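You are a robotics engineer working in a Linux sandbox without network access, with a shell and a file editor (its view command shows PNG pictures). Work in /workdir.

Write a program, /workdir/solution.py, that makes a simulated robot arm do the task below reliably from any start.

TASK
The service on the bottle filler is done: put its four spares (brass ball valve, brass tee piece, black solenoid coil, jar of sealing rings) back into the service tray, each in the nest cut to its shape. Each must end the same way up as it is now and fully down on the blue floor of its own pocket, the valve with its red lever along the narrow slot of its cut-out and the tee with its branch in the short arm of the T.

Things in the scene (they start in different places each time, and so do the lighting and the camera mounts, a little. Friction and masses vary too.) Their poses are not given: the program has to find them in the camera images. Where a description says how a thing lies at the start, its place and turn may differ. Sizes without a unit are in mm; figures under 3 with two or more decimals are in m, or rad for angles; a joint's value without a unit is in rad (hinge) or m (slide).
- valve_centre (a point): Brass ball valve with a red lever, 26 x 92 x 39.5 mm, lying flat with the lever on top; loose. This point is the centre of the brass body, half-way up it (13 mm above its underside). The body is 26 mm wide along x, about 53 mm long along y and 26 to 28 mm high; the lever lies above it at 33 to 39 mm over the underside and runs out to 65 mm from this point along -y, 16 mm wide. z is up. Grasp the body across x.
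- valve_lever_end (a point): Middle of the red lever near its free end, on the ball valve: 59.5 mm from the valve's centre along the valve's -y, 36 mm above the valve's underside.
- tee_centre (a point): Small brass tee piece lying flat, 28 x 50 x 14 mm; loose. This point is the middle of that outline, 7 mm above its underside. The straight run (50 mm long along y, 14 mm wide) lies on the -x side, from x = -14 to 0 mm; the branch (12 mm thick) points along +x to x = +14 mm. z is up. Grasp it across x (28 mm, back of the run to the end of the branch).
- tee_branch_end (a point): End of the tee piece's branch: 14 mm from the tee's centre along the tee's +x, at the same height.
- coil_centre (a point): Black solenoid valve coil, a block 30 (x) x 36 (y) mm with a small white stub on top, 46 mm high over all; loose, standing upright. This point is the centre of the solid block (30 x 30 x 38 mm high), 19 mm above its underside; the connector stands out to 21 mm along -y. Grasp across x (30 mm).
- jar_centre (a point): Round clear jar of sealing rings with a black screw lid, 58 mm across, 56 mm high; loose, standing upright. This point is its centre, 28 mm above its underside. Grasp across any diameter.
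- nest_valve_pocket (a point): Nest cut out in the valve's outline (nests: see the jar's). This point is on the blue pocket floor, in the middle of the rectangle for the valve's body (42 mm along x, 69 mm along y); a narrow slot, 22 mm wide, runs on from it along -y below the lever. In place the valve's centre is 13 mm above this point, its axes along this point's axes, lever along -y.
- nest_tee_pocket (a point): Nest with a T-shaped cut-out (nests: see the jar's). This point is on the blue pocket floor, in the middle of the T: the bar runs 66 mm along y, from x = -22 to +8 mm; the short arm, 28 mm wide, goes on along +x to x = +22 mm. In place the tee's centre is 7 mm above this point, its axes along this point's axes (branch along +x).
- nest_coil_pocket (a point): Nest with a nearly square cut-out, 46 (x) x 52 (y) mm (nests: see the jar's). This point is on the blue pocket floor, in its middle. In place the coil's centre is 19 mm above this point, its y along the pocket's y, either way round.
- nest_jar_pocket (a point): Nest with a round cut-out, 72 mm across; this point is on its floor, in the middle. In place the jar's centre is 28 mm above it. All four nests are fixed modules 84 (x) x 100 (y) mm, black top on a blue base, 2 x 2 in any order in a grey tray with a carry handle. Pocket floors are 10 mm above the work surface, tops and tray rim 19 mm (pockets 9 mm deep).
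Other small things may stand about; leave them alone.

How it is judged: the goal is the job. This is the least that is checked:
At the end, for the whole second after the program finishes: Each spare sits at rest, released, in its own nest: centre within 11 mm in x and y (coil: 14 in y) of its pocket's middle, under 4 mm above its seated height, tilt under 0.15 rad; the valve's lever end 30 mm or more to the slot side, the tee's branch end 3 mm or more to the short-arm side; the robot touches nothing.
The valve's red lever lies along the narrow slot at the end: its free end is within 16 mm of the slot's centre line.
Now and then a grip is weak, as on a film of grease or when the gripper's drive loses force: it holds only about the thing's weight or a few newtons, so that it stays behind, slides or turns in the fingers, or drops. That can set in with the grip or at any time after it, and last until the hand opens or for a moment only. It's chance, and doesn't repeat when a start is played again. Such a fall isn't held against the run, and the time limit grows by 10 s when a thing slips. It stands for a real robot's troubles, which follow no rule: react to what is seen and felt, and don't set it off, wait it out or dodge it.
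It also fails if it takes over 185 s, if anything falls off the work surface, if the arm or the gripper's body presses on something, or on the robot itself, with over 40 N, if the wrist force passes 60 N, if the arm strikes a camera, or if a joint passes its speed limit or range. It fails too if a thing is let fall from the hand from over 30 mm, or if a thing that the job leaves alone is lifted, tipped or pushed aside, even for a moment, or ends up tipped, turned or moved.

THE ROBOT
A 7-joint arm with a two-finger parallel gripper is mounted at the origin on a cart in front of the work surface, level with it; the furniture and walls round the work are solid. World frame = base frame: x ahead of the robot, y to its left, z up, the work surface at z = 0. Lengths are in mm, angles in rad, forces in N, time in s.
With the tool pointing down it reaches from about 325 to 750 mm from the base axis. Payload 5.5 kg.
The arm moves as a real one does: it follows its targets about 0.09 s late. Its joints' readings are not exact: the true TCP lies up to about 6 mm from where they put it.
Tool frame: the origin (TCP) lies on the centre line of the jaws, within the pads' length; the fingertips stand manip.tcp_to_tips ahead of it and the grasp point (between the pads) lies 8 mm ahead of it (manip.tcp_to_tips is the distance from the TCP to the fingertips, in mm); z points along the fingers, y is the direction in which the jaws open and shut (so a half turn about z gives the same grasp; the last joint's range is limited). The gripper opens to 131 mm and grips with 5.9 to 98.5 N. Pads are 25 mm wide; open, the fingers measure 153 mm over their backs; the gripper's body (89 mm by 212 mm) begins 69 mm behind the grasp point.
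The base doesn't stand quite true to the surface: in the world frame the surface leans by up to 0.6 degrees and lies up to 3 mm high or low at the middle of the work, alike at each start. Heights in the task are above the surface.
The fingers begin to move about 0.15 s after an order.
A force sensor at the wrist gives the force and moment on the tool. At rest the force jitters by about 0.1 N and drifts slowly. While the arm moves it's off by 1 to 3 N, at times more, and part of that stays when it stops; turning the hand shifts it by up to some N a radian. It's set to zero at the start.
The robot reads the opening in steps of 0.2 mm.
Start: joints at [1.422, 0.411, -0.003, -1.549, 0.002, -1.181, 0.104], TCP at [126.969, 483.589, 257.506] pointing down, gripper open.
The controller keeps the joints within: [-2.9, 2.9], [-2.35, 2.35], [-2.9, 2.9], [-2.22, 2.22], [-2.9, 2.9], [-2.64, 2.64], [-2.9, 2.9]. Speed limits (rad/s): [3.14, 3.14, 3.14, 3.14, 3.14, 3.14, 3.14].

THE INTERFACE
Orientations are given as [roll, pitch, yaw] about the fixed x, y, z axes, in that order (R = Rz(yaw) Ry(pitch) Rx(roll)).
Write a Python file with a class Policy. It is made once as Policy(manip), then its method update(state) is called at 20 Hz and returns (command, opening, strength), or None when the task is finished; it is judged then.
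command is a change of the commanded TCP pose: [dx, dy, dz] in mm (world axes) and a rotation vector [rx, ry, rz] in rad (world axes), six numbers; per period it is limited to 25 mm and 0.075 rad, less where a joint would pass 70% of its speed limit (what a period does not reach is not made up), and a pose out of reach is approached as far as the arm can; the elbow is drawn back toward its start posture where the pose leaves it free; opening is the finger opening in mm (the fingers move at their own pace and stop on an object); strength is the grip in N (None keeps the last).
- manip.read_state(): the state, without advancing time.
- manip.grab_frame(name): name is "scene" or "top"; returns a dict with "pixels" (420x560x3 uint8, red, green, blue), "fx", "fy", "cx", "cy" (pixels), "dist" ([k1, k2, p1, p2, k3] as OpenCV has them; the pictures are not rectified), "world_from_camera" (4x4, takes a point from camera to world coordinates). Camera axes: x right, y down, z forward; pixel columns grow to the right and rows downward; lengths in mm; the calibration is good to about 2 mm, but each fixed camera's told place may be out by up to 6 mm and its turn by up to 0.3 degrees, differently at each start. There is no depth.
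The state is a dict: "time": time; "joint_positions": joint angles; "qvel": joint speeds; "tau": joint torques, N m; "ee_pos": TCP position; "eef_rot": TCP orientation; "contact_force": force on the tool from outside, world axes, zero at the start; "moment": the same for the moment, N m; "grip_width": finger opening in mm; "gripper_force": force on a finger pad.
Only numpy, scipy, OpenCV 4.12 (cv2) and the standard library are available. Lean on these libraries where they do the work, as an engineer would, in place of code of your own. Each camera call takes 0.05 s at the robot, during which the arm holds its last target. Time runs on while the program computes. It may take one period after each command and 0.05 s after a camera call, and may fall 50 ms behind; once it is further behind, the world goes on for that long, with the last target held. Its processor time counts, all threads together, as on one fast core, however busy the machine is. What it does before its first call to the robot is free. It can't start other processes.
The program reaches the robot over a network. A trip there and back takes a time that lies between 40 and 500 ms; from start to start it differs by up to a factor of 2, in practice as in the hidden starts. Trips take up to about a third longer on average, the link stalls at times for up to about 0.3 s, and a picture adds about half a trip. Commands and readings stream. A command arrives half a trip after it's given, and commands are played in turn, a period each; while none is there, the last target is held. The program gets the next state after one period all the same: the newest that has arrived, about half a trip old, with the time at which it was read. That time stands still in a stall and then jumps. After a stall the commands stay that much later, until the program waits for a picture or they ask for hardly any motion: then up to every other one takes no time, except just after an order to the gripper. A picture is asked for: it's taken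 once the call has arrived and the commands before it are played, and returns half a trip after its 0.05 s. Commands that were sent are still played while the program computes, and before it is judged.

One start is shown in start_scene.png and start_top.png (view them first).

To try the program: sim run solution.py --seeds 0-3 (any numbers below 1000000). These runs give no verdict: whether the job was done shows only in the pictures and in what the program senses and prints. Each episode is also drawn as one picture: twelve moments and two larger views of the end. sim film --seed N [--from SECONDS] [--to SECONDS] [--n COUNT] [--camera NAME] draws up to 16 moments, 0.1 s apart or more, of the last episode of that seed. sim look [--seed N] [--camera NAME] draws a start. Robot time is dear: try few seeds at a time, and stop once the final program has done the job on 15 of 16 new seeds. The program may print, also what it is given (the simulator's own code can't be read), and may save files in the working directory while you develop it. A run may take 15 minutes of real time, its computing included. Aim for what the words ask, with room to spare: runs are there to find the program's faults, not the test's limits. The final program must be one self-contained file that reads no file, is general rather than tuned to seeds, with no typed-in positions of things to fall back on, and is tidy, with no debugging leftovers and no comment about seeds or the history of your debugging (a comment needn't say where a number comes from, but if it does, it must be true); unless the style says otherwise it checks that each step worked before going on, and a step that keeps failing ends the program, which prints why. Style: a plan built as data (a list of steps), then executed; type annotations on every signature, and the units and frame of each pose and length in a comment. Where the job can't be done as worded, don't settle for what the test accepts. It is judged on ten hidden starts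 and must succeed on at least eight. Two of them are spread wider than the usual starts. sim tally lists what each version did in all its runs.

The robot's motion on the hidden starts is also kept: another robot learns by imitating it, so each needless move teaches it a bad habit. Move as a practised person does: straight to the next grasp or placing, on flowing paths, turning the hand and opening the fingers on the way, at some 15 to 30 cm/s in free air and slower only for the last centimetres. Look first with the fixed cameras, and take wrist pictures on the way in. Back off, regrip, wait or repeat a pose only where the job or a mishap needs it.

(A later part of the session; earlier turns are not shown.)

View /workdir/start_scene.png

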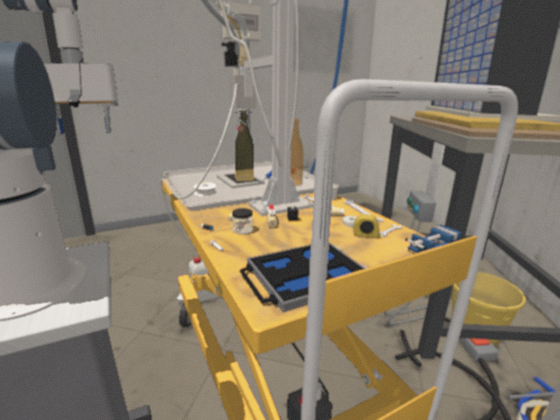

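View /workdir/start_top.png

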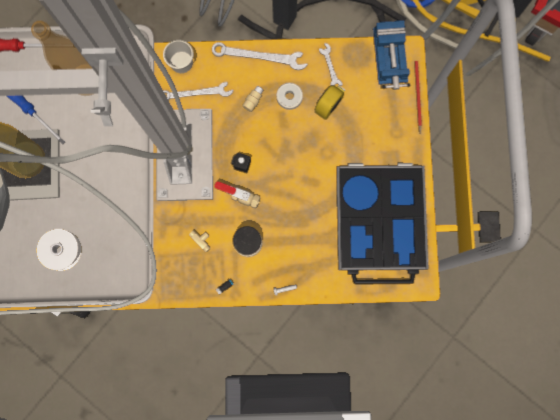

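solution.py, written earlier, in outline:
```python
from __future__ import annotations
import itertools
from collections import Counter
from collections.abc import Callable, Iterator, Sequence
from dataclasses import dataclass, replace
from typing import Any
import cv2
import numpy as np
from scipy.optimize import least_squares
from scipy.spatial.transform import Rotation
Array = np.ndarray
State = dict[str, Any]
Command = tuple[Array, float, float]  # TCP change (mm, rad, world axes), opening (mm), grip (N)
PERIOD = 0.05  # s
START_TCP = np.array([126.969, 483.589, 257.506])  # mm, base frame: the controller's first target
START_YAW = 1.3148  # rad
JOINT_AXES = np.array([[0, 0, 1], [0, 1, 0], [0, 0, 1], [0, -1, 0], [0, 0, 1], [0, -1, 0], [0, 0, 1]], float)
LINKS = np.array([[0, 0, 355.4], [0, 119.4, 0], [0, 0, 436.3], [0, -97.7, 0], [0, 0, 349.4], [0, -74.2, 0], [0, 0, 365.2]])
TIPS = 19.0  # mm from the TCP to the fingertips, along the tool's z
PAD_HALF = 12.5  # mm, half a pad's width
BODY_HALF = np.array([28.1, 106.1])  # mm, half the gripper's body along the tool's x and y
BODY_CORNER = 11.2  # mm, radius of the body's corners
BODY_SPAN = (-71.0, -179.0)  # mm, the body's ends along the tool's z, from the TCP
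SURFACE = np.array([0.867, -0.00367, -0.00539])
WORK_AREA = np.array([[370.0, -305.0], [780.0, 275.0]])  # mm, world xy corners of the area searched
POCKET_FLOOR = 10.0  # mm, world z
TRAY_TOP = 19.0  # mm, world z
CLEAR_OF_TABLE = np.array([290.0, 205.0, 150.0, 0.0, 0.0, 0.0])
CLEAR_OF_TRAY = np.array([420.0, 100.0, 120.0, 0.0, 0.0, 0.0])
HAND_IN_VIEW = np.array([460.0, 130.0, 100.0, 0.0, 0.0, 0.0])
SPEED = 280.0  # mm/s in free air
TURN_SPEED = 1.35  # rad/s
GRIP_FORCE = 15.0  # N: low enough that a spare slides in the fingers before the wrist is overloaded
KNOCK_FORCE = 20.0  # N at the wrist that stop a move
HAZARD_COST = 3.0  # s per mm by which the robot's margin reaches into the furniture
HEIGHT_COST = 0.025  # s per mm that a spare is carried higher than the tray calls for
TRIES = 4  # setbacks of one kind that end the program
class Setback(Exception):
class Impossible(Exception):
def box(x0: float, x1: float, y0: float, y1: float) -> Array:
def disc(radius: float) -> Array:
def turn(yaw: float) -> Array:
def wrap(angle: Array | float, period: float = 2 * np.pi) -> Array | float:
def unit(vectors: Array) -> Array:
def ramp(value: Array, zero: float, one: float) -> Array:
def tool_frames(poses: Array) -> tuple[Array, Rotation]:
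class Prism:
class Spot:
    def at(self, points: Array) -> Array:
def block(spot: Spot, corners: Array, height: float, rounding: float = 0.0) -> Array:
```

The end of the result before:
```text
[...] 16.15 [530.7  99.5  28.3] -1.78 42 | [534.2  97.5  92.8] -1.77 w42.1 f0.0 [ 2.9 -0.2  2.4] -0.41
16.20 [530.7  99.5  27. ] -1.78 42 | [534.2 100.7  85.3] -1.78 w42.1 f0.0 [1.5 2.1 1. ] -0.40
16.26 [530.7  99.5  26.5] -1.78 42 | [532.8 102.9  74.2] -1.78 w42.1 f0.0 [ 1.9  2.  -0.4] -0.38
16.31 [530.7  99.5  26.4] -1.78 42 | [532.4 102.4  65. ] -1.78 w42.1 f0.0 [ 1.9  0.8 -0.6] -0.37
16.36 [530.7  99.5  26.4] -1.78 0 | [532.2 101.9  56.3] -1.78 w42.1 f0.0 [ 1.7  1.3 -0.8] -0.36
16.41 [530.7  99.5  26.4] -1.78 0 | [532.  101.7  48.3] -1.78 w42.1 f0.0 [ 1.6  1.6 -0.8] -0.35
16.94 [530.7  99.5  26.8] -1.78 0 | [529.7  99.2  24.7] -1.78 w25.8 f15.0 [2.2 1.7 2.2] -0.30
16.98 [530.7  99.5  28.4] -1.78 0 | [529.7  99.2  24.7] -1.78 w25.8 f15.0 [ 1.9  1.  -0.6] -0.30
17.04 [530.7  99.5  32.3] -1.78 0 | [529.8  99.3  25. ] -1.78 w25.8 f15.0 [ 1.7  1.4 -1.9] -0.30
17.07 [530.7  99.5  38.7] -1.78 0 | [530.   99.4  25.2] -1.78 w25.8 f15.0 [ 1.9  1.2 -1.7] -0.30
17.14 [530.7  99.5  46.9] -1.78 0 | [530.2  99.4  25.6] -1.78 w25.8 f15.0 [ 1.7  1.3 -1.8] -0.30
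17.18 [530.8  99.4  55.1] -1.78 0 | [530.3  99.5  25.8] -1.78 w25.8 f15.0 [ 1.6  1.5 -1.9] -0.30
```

```bash
cd /workdir; cat > dev/tq.py <<'E'
import sys,pickle;sys.path.insert(0,'.')
from solution import *
np.set_printoptions(precision=3,suppress=True,linewidth=220)
D=pickle.load(open(sys.argv[1],'rb'));a,b=map(float,sys.argv[2:4])
for st,p,o in D['log']:
    if a<=st['time']<=b: print(f"{st['time']:.2f}",tool_frames(p)[0][2].round(1),'|',st['ee_pos'].round(1),st['qvel'],st['tau'][:4].round(1),st['contact_force'][2].round(1))
E
python3 dev/tq.py data/r_922403915.pkl 12.9 14.4; echo; python3 dev/tq.py data/r_922403915.pkl 7.3 8.4; echo;  python3 dev/tq.py data/r_922403915.pkl 19.2 20.3; echo;  python3 dev/tq.py data/r_922403915.pkl 23.9 24.9
```

```text
12.91 62.4 | [ 551.8 -106.2   79.5] [ 0.043 -0.002 -0.313 -0.132  0.229  0.117  0.975] [ 10.9 -87.2 -26.4   9.5] -1.5
12.94 58.9 | [ 549.3 -109.8   79.8] [ 0.039  0.    -0.306 -0.127  0.223  0.112  0.965] [ 10.5 -79.1 -25.8   9.4] -2.3
12.98 55.5 | [ 546.2 -114.3   80.3] [ 0.032 -0.001 -0.289 -0.119  0.21   0.108  0.936] [ 10.  -66.7 -24.8   9.3] -0.9
13.05 52.7 | [ 541.9 -121.1   81.1] [ 0.013 -0.002 -0.239 -0.106  0.172  0.113  0.821] [  9.4 -42.5 -21.9   9.3] -0.6
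13.10 50.5 | [ 539.4 -125.6   81.3] [-0.003  0.024 -0.181 -0.091  0.132  0.125  0.694] [  7.7 -37.6 -19.4   8.8] -0.9
13.14 48.9 | [ 537.6 -128.8   80.5] [-0.009  0.054 -0.119 -0.094  0.093  0.137  0.569] [ -0.2 -38.2 -17.8   8.2] -1.2
13.21 48.0 | [ 535.2 -131.2   77.4] [ 0.002  0.071 -0.006 -0.089  0.039  0.15   0.359] [-12.8 -43.6 -17.5   8.8] -1.5
13.25 47.5 | [ 534.5 -131.4   74.8] [-0.01   0.083  0.018 -0.08   0.011  0.167  0.255] [-16.2 -42.   -9.9   8. ] -1.6
13.31 47.3 | [ 533.3 -133.6   71. ] [-0.078  0.091  0.015 -0.093 -0.009  0.196  0.14 ] [-19.4 -42.3   6.    7.2] -0.5
13.36 47.3 | [ 532.  -135.9   67. ] [-0.106  0.11   0.096 -0.095 -0.003  0.186  0.088] [-11.8 -44.2   7.8   7.6] -0.9
13.40 47.3 | [ 530.9 -135.9   62.7] [-0.084  0.111  0.151 -0.096 -0.043  0.164  0.066] [ -7.3 -49.3   5.1   8.3] -1.8
13.45 47.3 | [ 530.  -134.9   57.8] [-0.072  0.091  0.159 -0.079 -0.088  0.147  0.057] [ -9.2 -55.7  -0.3   9.1] -1.7
13.50 47.3 | [ 529.5 -134.5   53.9] [-0.073  0.065  0.129 -0.066 -0.092  0.129  0.057] [-10.7 -58.8  -2.7   8.7] -2.4
13.55 47.3 | [ 529.  -134.7   51.1] [-0.066  0.035  0.102 -0.057 -0.089  0.097  0.06 ] [ -9.8 -59.6  -1.9   8.4] -2.2
13.61 47.3 | [ 528.7 -135.1   49.2] [-0.056  0.004  0.084 -0.047 -0.089  0.068  0.062] [ -9.4 -58.2  -0.5   8.2] -2.2
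13.65 47.3 | [ 528.6 -135.3   48.4] [-0.048 -0.007  0.077 -0.04  -0.09   0.051  0.062] [ -9.7 -62.4   0.1   8. ] -1.8
13.71 47.3 | [ 528.5 -135.6   47.5] [-0.044 -0.002  0.073 -0.02  -0.063  0.03   0.041] [-10.2 -75.2   0.9   7.1] 9.1
13.76 47.3 | [ 528.6 -135.7   47.4] [-0.032 -0.021  0.068 -0.025 -0.089  0.02   0.063] [-11.7 -86.8   1.4   5.1] 12.8
13.81 47.3 | [ 528.8 -135.5   47.1] [-0.031 -0.01   0.065 -0.01  -0.084 -0.003  0.054] [-13.4 -97.4   2.1   3.2] 27.5
13.86 47.3 | [ 528.9 -135.6   47. ] [-0.04  -0.005  0.079 -0.069 -0.1    0.166  0.078] [-14.7 -93.8   2.9   2.3] 3.1
13.90 47.6 | [ 527.9 -135.6   45.2] [-0.06   0.034  0.089 -0.087 -0.077  0.057  0.058] [ -12.3 -101.8    1.6    5.4] -0.8
13.96 49.1 | [ 526.1 -135.5   43.9] [-0.036 -0.035  0.065 -0.034 -0.08   0.014  0.06 ] [  -9.2 -117.     0.3    9.8] -0.7
14.01 52.6 | [ 526.6 -135.5   44.3] [-0.036 -0.039  0.069 -0.027 -0.083  0.03   0.06 ] [ -10.6 -110.     1.1    7.2] 0.4
14.04 58.5 | [ 526.8 -135.5   44.5] [-0.038 -0.047  0.065 -0.032 -0.08   0.02   0.059] [ -11.1 -107.9    0.9    6.7] 0.0
14.10 66.3 | [ 527.3 -135.7   45.4] [-0.036 -0.054  0.06  -0.028 -0.077  0.019  0.058] [ -10.7 -105.3    1.2    7. ] -0.1
14.16 75.2 | [ 527.7 -135.7   46.1] [-0.035 -0.046  0.063 -0.031 -0.075  0.018  0.057] [ -10.8 -102.9    1.6    6.8] -0.0
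14.19 84.2 | [ 527.9 -135.7   46.4] [-0.035 -0.042  0.061 -0.032 -0.072  0.018  0.056] [ -10.9 -103.     1.5    6.9] -0.0
14.25 92.0 | [ 528.  -135.6   46.7] [-0.034 -0.036  0.06  -0.031 -0.07   0.017  0.055] [ -10.8 -104.5    1.4    7.1] -0.3
14.30 97.8 | [ 528.  -135.6   47. ] [-0.033 -0.038  0.057 -0.028 -0.072 -0.002  0.057] [ -10.2 -109.4    0.9    7.5] -0.6
14.36 101.3 | [ 528.1 -135.6   47.8] [-0.025 -0.066  0.047 -0.022 -0.079  0.     0.065] [  -9.1 -119.9   -0.3    8.7] -0.9

7.36 57.9 | [ 508.1 -218.3   81.5] [-0.124  0.159  0.065  0.086 -0.043  0.003 -0.084] [  8.6 -48.9   6.5  20.8] 0.1
7.39 57.9 | [ 507.8 -219.1   78.9] [-0.065  0.151  0.058  0.029 -0.026  0.048 -0.054] [  5.  -49.8   5.8  21.5] -0.2
7.45 57.9 | [ 508.5 -218.6   74.1] [-0.     0.137  0.044 -0.004 -0.012  0.148 -0.02 ] [ -3.2 -51.7   4.4  21.7] -0.9
7.51 57.9 | [ 510.5 -217.8   69.8] [ 0.009  0.114  0.034  0.005 -0.013  0.154 -0.003] [ -3.7 -53.5   3.2  16.7] -0.8
7.56 57.9 | [ 511.9 -217.7   66.7] [-0.006  0.1    0.014 -0.002 -0.016  0.13  -0.   ] [ -3.9 -53.7   2.8  12.1] -0.3
7.60 57.9 | [ 512.5 -218.    64.5] [-0.008  0.088  0.006 -0.002 -0.016  0.107 -0.001] [ -4.9 -54.9   3.8   8.2] -0.5
7.66 57.9 | [ 513.1 -218.2   62.1] [ 0.005  0.058  0.011 -0.024 -0.012  0.082 -0.001] [ -6.9 -56.8   4.8   7.8] -0.3
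7.70 57.9 | [ 512.9 -217.8   60.6] [ 0.004  0.042  0.014 -0.033 -0.007  0.054 -0.   ] [ -8.7 -56.2   4.5   8.7] -0.7
7.76 57.9 | [ 512.5 -217.4   59.1] [-0.004  0.02   0.01  -0.025 -0.01   0.029  0.001] [-11.8 -56.    3.9   9.5] -1.2
7.79 57.9 | [ 512.3 -217.3   58.6] [-0.004  0.007  0.01  -0.017 -0.011  0.021 -0.001] [-11.9 -55.1   4.1   9.5] -0.8
7.86 57.9 | [ 512.3 -217.3   58.4] [-0.009 -0.003  0.008 -0.007 -0.009  0.009  0.   ] [-11.6 -53.5   4.2   8.9] -0.7
7.90 57.9 | [ 512.3 -217.4   58.4] [-0.013  0.     0.007 -0.006 -0.008  0.007 -0.002] [-11.3 -54.6   4.4   8.5] -0.6
7.95 57.9 | [ 512.  -217.6   58.2] [-0.014  0.002  0.009 -0.01  -0.009  0.002  0.021] [-10.7 -55.5   4.6   8.5] -0.8
8.00 58.2 | [ 511.8 -217.8   58.1] [-0.011 -0.002  0.008 -0.007 -0.009  0.003  0.01 ] [-10.4 -56.5   4.6   8.7] -0.2
8.06 59.7 | [ 511.7 -217.9   58. ] [-0.009  0.     0.009 -0.005 -0.008  0.002  0.011] [-10.5 -57.8   4.6   8.5] -0.1
8.11 63.2 | [ 511.6 -217.9   57.9] [-0.009  0.     0.009 -0.008 -0.007  0.002  0.01 ] [-10.5 -58.9   4.6   8.5] -0.1
8.16 68.9 | [ 511.4 -218.    57.7] [-0.007  0.     0.007 -0.005 -0.007  0.     0.009] [-10.5 -60.2   4.5   8.6] -0.2
8.20 76.7 | [ 511.4 -218.    57.7] [-0.008 -0.     0.007 -0.005 -0.007  0.002  0.008] [-10.6 -61.5   4.6   8.6] -0.2
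8.26 85.6 | [ 511.3 -218.    57.6] [-0.006 -0.001  0.008 -0.004 -0.007  0.002  0.008] [-10.7 -63.4   4.6   8.5] -0.2
8.31 94.5 | [ 511.2 -218.    57.5] [-0.006  0.     0.008 -0.004 -0.006  0.002  0.008] [-10.7 -65.2   4.6   8.5] -0.1
8.35 102.2 | [ 511.2 -218.    57.4] [-0.004 -0.001  0.008 -0.003 -0.007  0.001  0.008] [-10.7 -66.8   4.6   8.5] -0.2

19.24 39.3 | [ 617.9 -239.9   65.4] [-0.07   0.096  0.005 -0.007 -0.028  0.071 -0.276] [  8.4 -55.6   7.1  26.8] -1.6
19.29 39.1 | [ 618.1 -240.8   62. ] [-0.001  0.115  0.002  0.007 -0.003  0.143 -0.148] [  4.4 -53.2   1.9  27.2] -1.8
19.34 39.1 | [ 619.6 -239.4   57.9] [ 0.033  0.135  0.019 -0.004  0.01   0.146 -0.07 ] [ 16.8 -55.6  -6.6  27.2] -0.7
19.38 39.1 | [ 620.3 -238.1   54.7] [ 0.033  0.146 -0.    -0.005 -0.001  0.13  -0.045] [ 14.3 -59.  -13.4  27.3] -1.4
19.43 39.1 | [ 620.6 -236.6   49.1] [ 0.033  0.135 -0.023 -0.001  0.     0.111 -0.024] [ 12.7 -67.3 -22.2  28. ] -2.7
19.49 39.1 | [ 620.6 -235.9   44.7] [ 0.05   0.102 -0.06  -0.001  0.002  0.089 -0.019] [ 11.8 -71.7 -20.2  29.5] -2.6
19.53 39.1 | [ 620.3 -235.9   42.4] [ 0.042  0.08  -0.066  0.005  0.001  0.065 -0.019] [  9.9 -72.4 -19.   29.9] -2.5
19.58 39.1 | [ 620.1 -236.6   40.6] [ 0.029  0.052 -0.065  0.021  0.015  0.044 -0.021] [ 10.1 -72.4 -18.   29.4] -2.6
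19.63 39.1 | [ 620.1 -237.    39.7] [ 0.026  0.026 -0.054  0.024  0.045  0.027 -0.021] [ 11.8 -70.5 -17.3  28.7] -2.0
19.68 39.1 | [ 620.4 -237.    39.4] [ 0.025  0.014 -0.042  0.021  0.045  0.011 -0.02 ] [ 12.2 -67.5 -17.4  28.3] -1.9
19.73 39.1 | [ 620.6 -236.9   39.4] [ 0.023  0.008 -0.037  0.018  0.038  0.005 -0.021] [ 11.6 -65.3 -18.   28.2] -1.9
19.79 39.1 | [ 620.8 -236.8   39.6] [ 0.021  0.005 -0.035  0.017  0.035  0.002 -0.021] [ 11.3 -63.6 -18.4  28. ] -1.8
19.83 39.1 | [ 620.9 -236.7   39.6] [ 0.02   0.006 -0.034  0.017  0.03  -0.002 -0.011] [ 11.3 -63.  -18.4  28. ] -0.9
19.88 39.4 | [ 621.  -236.9   39.8] [ 0.018  0.002 -0.034  0.02   0.03   0.    -0.02 ] [ 11.5 -62.3 -18.3  27.6] 0.3
19.93 41.0 | [ 621.1 -237.    39.9] [ 0.016  0.008 -0.032  0.015  0.031 -0.001 -0.019] [ 11.7 -61.4 -18.1  27.2] 0.3
19.98 44.5 | [ 621.  -236.9   39.7] [ 0.015  0.011 -0.031  0.01   0.031 -0.001 -0.019] [ 11.8 -62.  -18.2  27.5] 0.0
20.04 50.5 | [ 620.8 -236.8   39.5] [ 0.017  0.01  -0.028  0.012  0.03  -0.002 -0.018] [ 11.8 -62.8 -18.3  27.7] -0.1
20.09 58.5 | [ 620.8 -236.8   39.4] [ 0.016  0.009 -0.028  0.013  0.028  0.    -0.017] [ 11.7 -62.9 -18.3  27.7] -0.0
20.13 67.7 | [ 620.7 -236.7   39.3] [ 0.015  0.008 -0.027  0.013  0.027  0.    -0.017] [ 11.7 -63.  -18.4  27.6] -0.1
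20.18 76.9 | [ 620.7 -236.7   39.2] [ 0.015  0.008 -0.027  0.013  0.026 -0.    -0.017] [ 11.7 -62.9 -18.4  27.6] 0.2
20.24 84.9 | [ 620.7 -236.7   39.2] [ 0.015  0.007 -0.025  0.012  0.026 -0.    -0.017] [ 11.7 -64.2 -18.3  27.8] -0.4
20.29 90.9 | [ 620.8 -236.7   39.3] [ 0.014 -0.001 -0.023  0.016  0.028 -0.002 -0.018] [ 11.6 -73.5 -18.2  28.2] -0.3

23.93 38.6 | [ 627.5 -152.7   57.3] [-0.015  0.097 -0.004 -0.052  0.015  0.124  0.068] [ -2.8 -45.6 -15.7   9.3] -0.1
23.97 38.6 | [ 626.9 -152.4   54.4] [ 0.001  0.116  0.01  -0.055  0.009  0.114  0.045] [ -5.7 -52.3 -17.2  10.4] -0.8
24.03 38.6 | [ 625.6 -151.    48.5] [ 0.007  0.108  0.006 -0.042  0.002  0.099  0.021] [ -7.1 -64.2 -16.9  12.1] -0.6
24.09 38.6 | [ 624.7 -150.7   44.3] [-0.009  0.086 -0.004 -0.025 -0.001  0.079  0.014] [ -8.6 -68.4 -16.5  12.1] -0.4
24.13 38.6 | [ 624.3 -150.9   42.1] [-0.007  0.064 -0.003 -0.016 -0.001  0.062  0.01 ] [ -9.9 -69.6 -16.   11.9] -1.0
24.18 38.6 | [ 624.1 -150.7   40.3] [ 0.006  0.037  0.004 -0.011  0.     0.043  0.008] [-10.8 -69.2 -14.9  11.6] -0.9
24.24 38.6 | [ 624.2 -150.3   39.2] [ 0.001  0.014  0.    -0.006 -0.002  0.025  0.008] [-12.2 -67.  -13.5  11.3] -1.0
24.29 38.6 | [ 624.2 -150.6   38.9] [-0.013  0.002 -0.004 -0.004 -0.001  0.01   0.005] [-12.3 -64.7 -12.   11.1] -0.6
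24.32 38.6 | [ 624.1 -150.9   38.9] [-0.015 -0.003 -0.003 -0.002 -0.001  0.006  0.005] [-11.2 -64.  -10.9  10.9] -0.6
24.39 38.6 | [ 624.1 -151.6   38.9] [-0.008  0.001  0.001 -0.004 -0.023  0.003  0.005] [-10.  -65.   -8.2  10.5] -0.8
24.44 38.6 | [ 623.9 -152.2   38.9] [-0.008  0.001 -0.    -0.006 -0.023 -0.     0.   ] [-10.5 -65.5  -6.   10.7] -0.7
24.48 39.0 | [ 623.8 -152.6   38.9] [-0.008 -0.002 -0.001 -0.002 -0.016  0.     0.003] [-10.6 -66.   -4.   10.8] -0.4
24.54 40.7 | [ 623.7 -153.1   39. ] [-0.008 -0.     0.002 -0.003 -0.013  0.001  0.004] [-10.4 -66.5  -0.9  10.5] 0.2
24.59 44.7 | [ 623.5 -153.4   38.9] [-0.005  0.001 -0.001 -0.006 -0.01   0.001  0.004] [-10.4 -67.1   2.   10.5] -0.1
24.63 51.3 | [ 623.4 -153.6   38.8] [-0.005  0.     0.    -0.005 -0.01  -0.     0.004] [-10.6 -67.7   4.4  10.7] -0.3
24.69 60.3 | [ 623.3 -153.9   38.8] [-0.005 -0.002  0.002 -0.002 -0.011  0.001  0.004] [-10.7 -68.7   7.3  10.6] 0.0
24.74 70.5 | [ 623.3 -153.9   38.8] [-0.007  0.     0.019 -0.002 -0.009  0.002  0.003] [-10.1 -69.5   6.3  10.6] -0.2
24.79 80.8 | [ 623.4 -153.5   38.6] [-0.001  0.001  0.021 -0.004 -0.006  0.001  0.003] [-10.  -70.6   5.4  10.5] 0.3
24.83 89.8 | [ 623.5 -153.    38.5] [ 0.001 -0.001  0.02  -0.002 -0.005  0.     0.003] [-10.8 -73.4   5.   10.7] -0.2
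24.89 96.7 | [ 623.7 -152.6   38.4] [-0.004  0.001  0.014  0.001 -0.006  0.     0.002] [-11.4 -88.6   5.   11.1] -0.2
```

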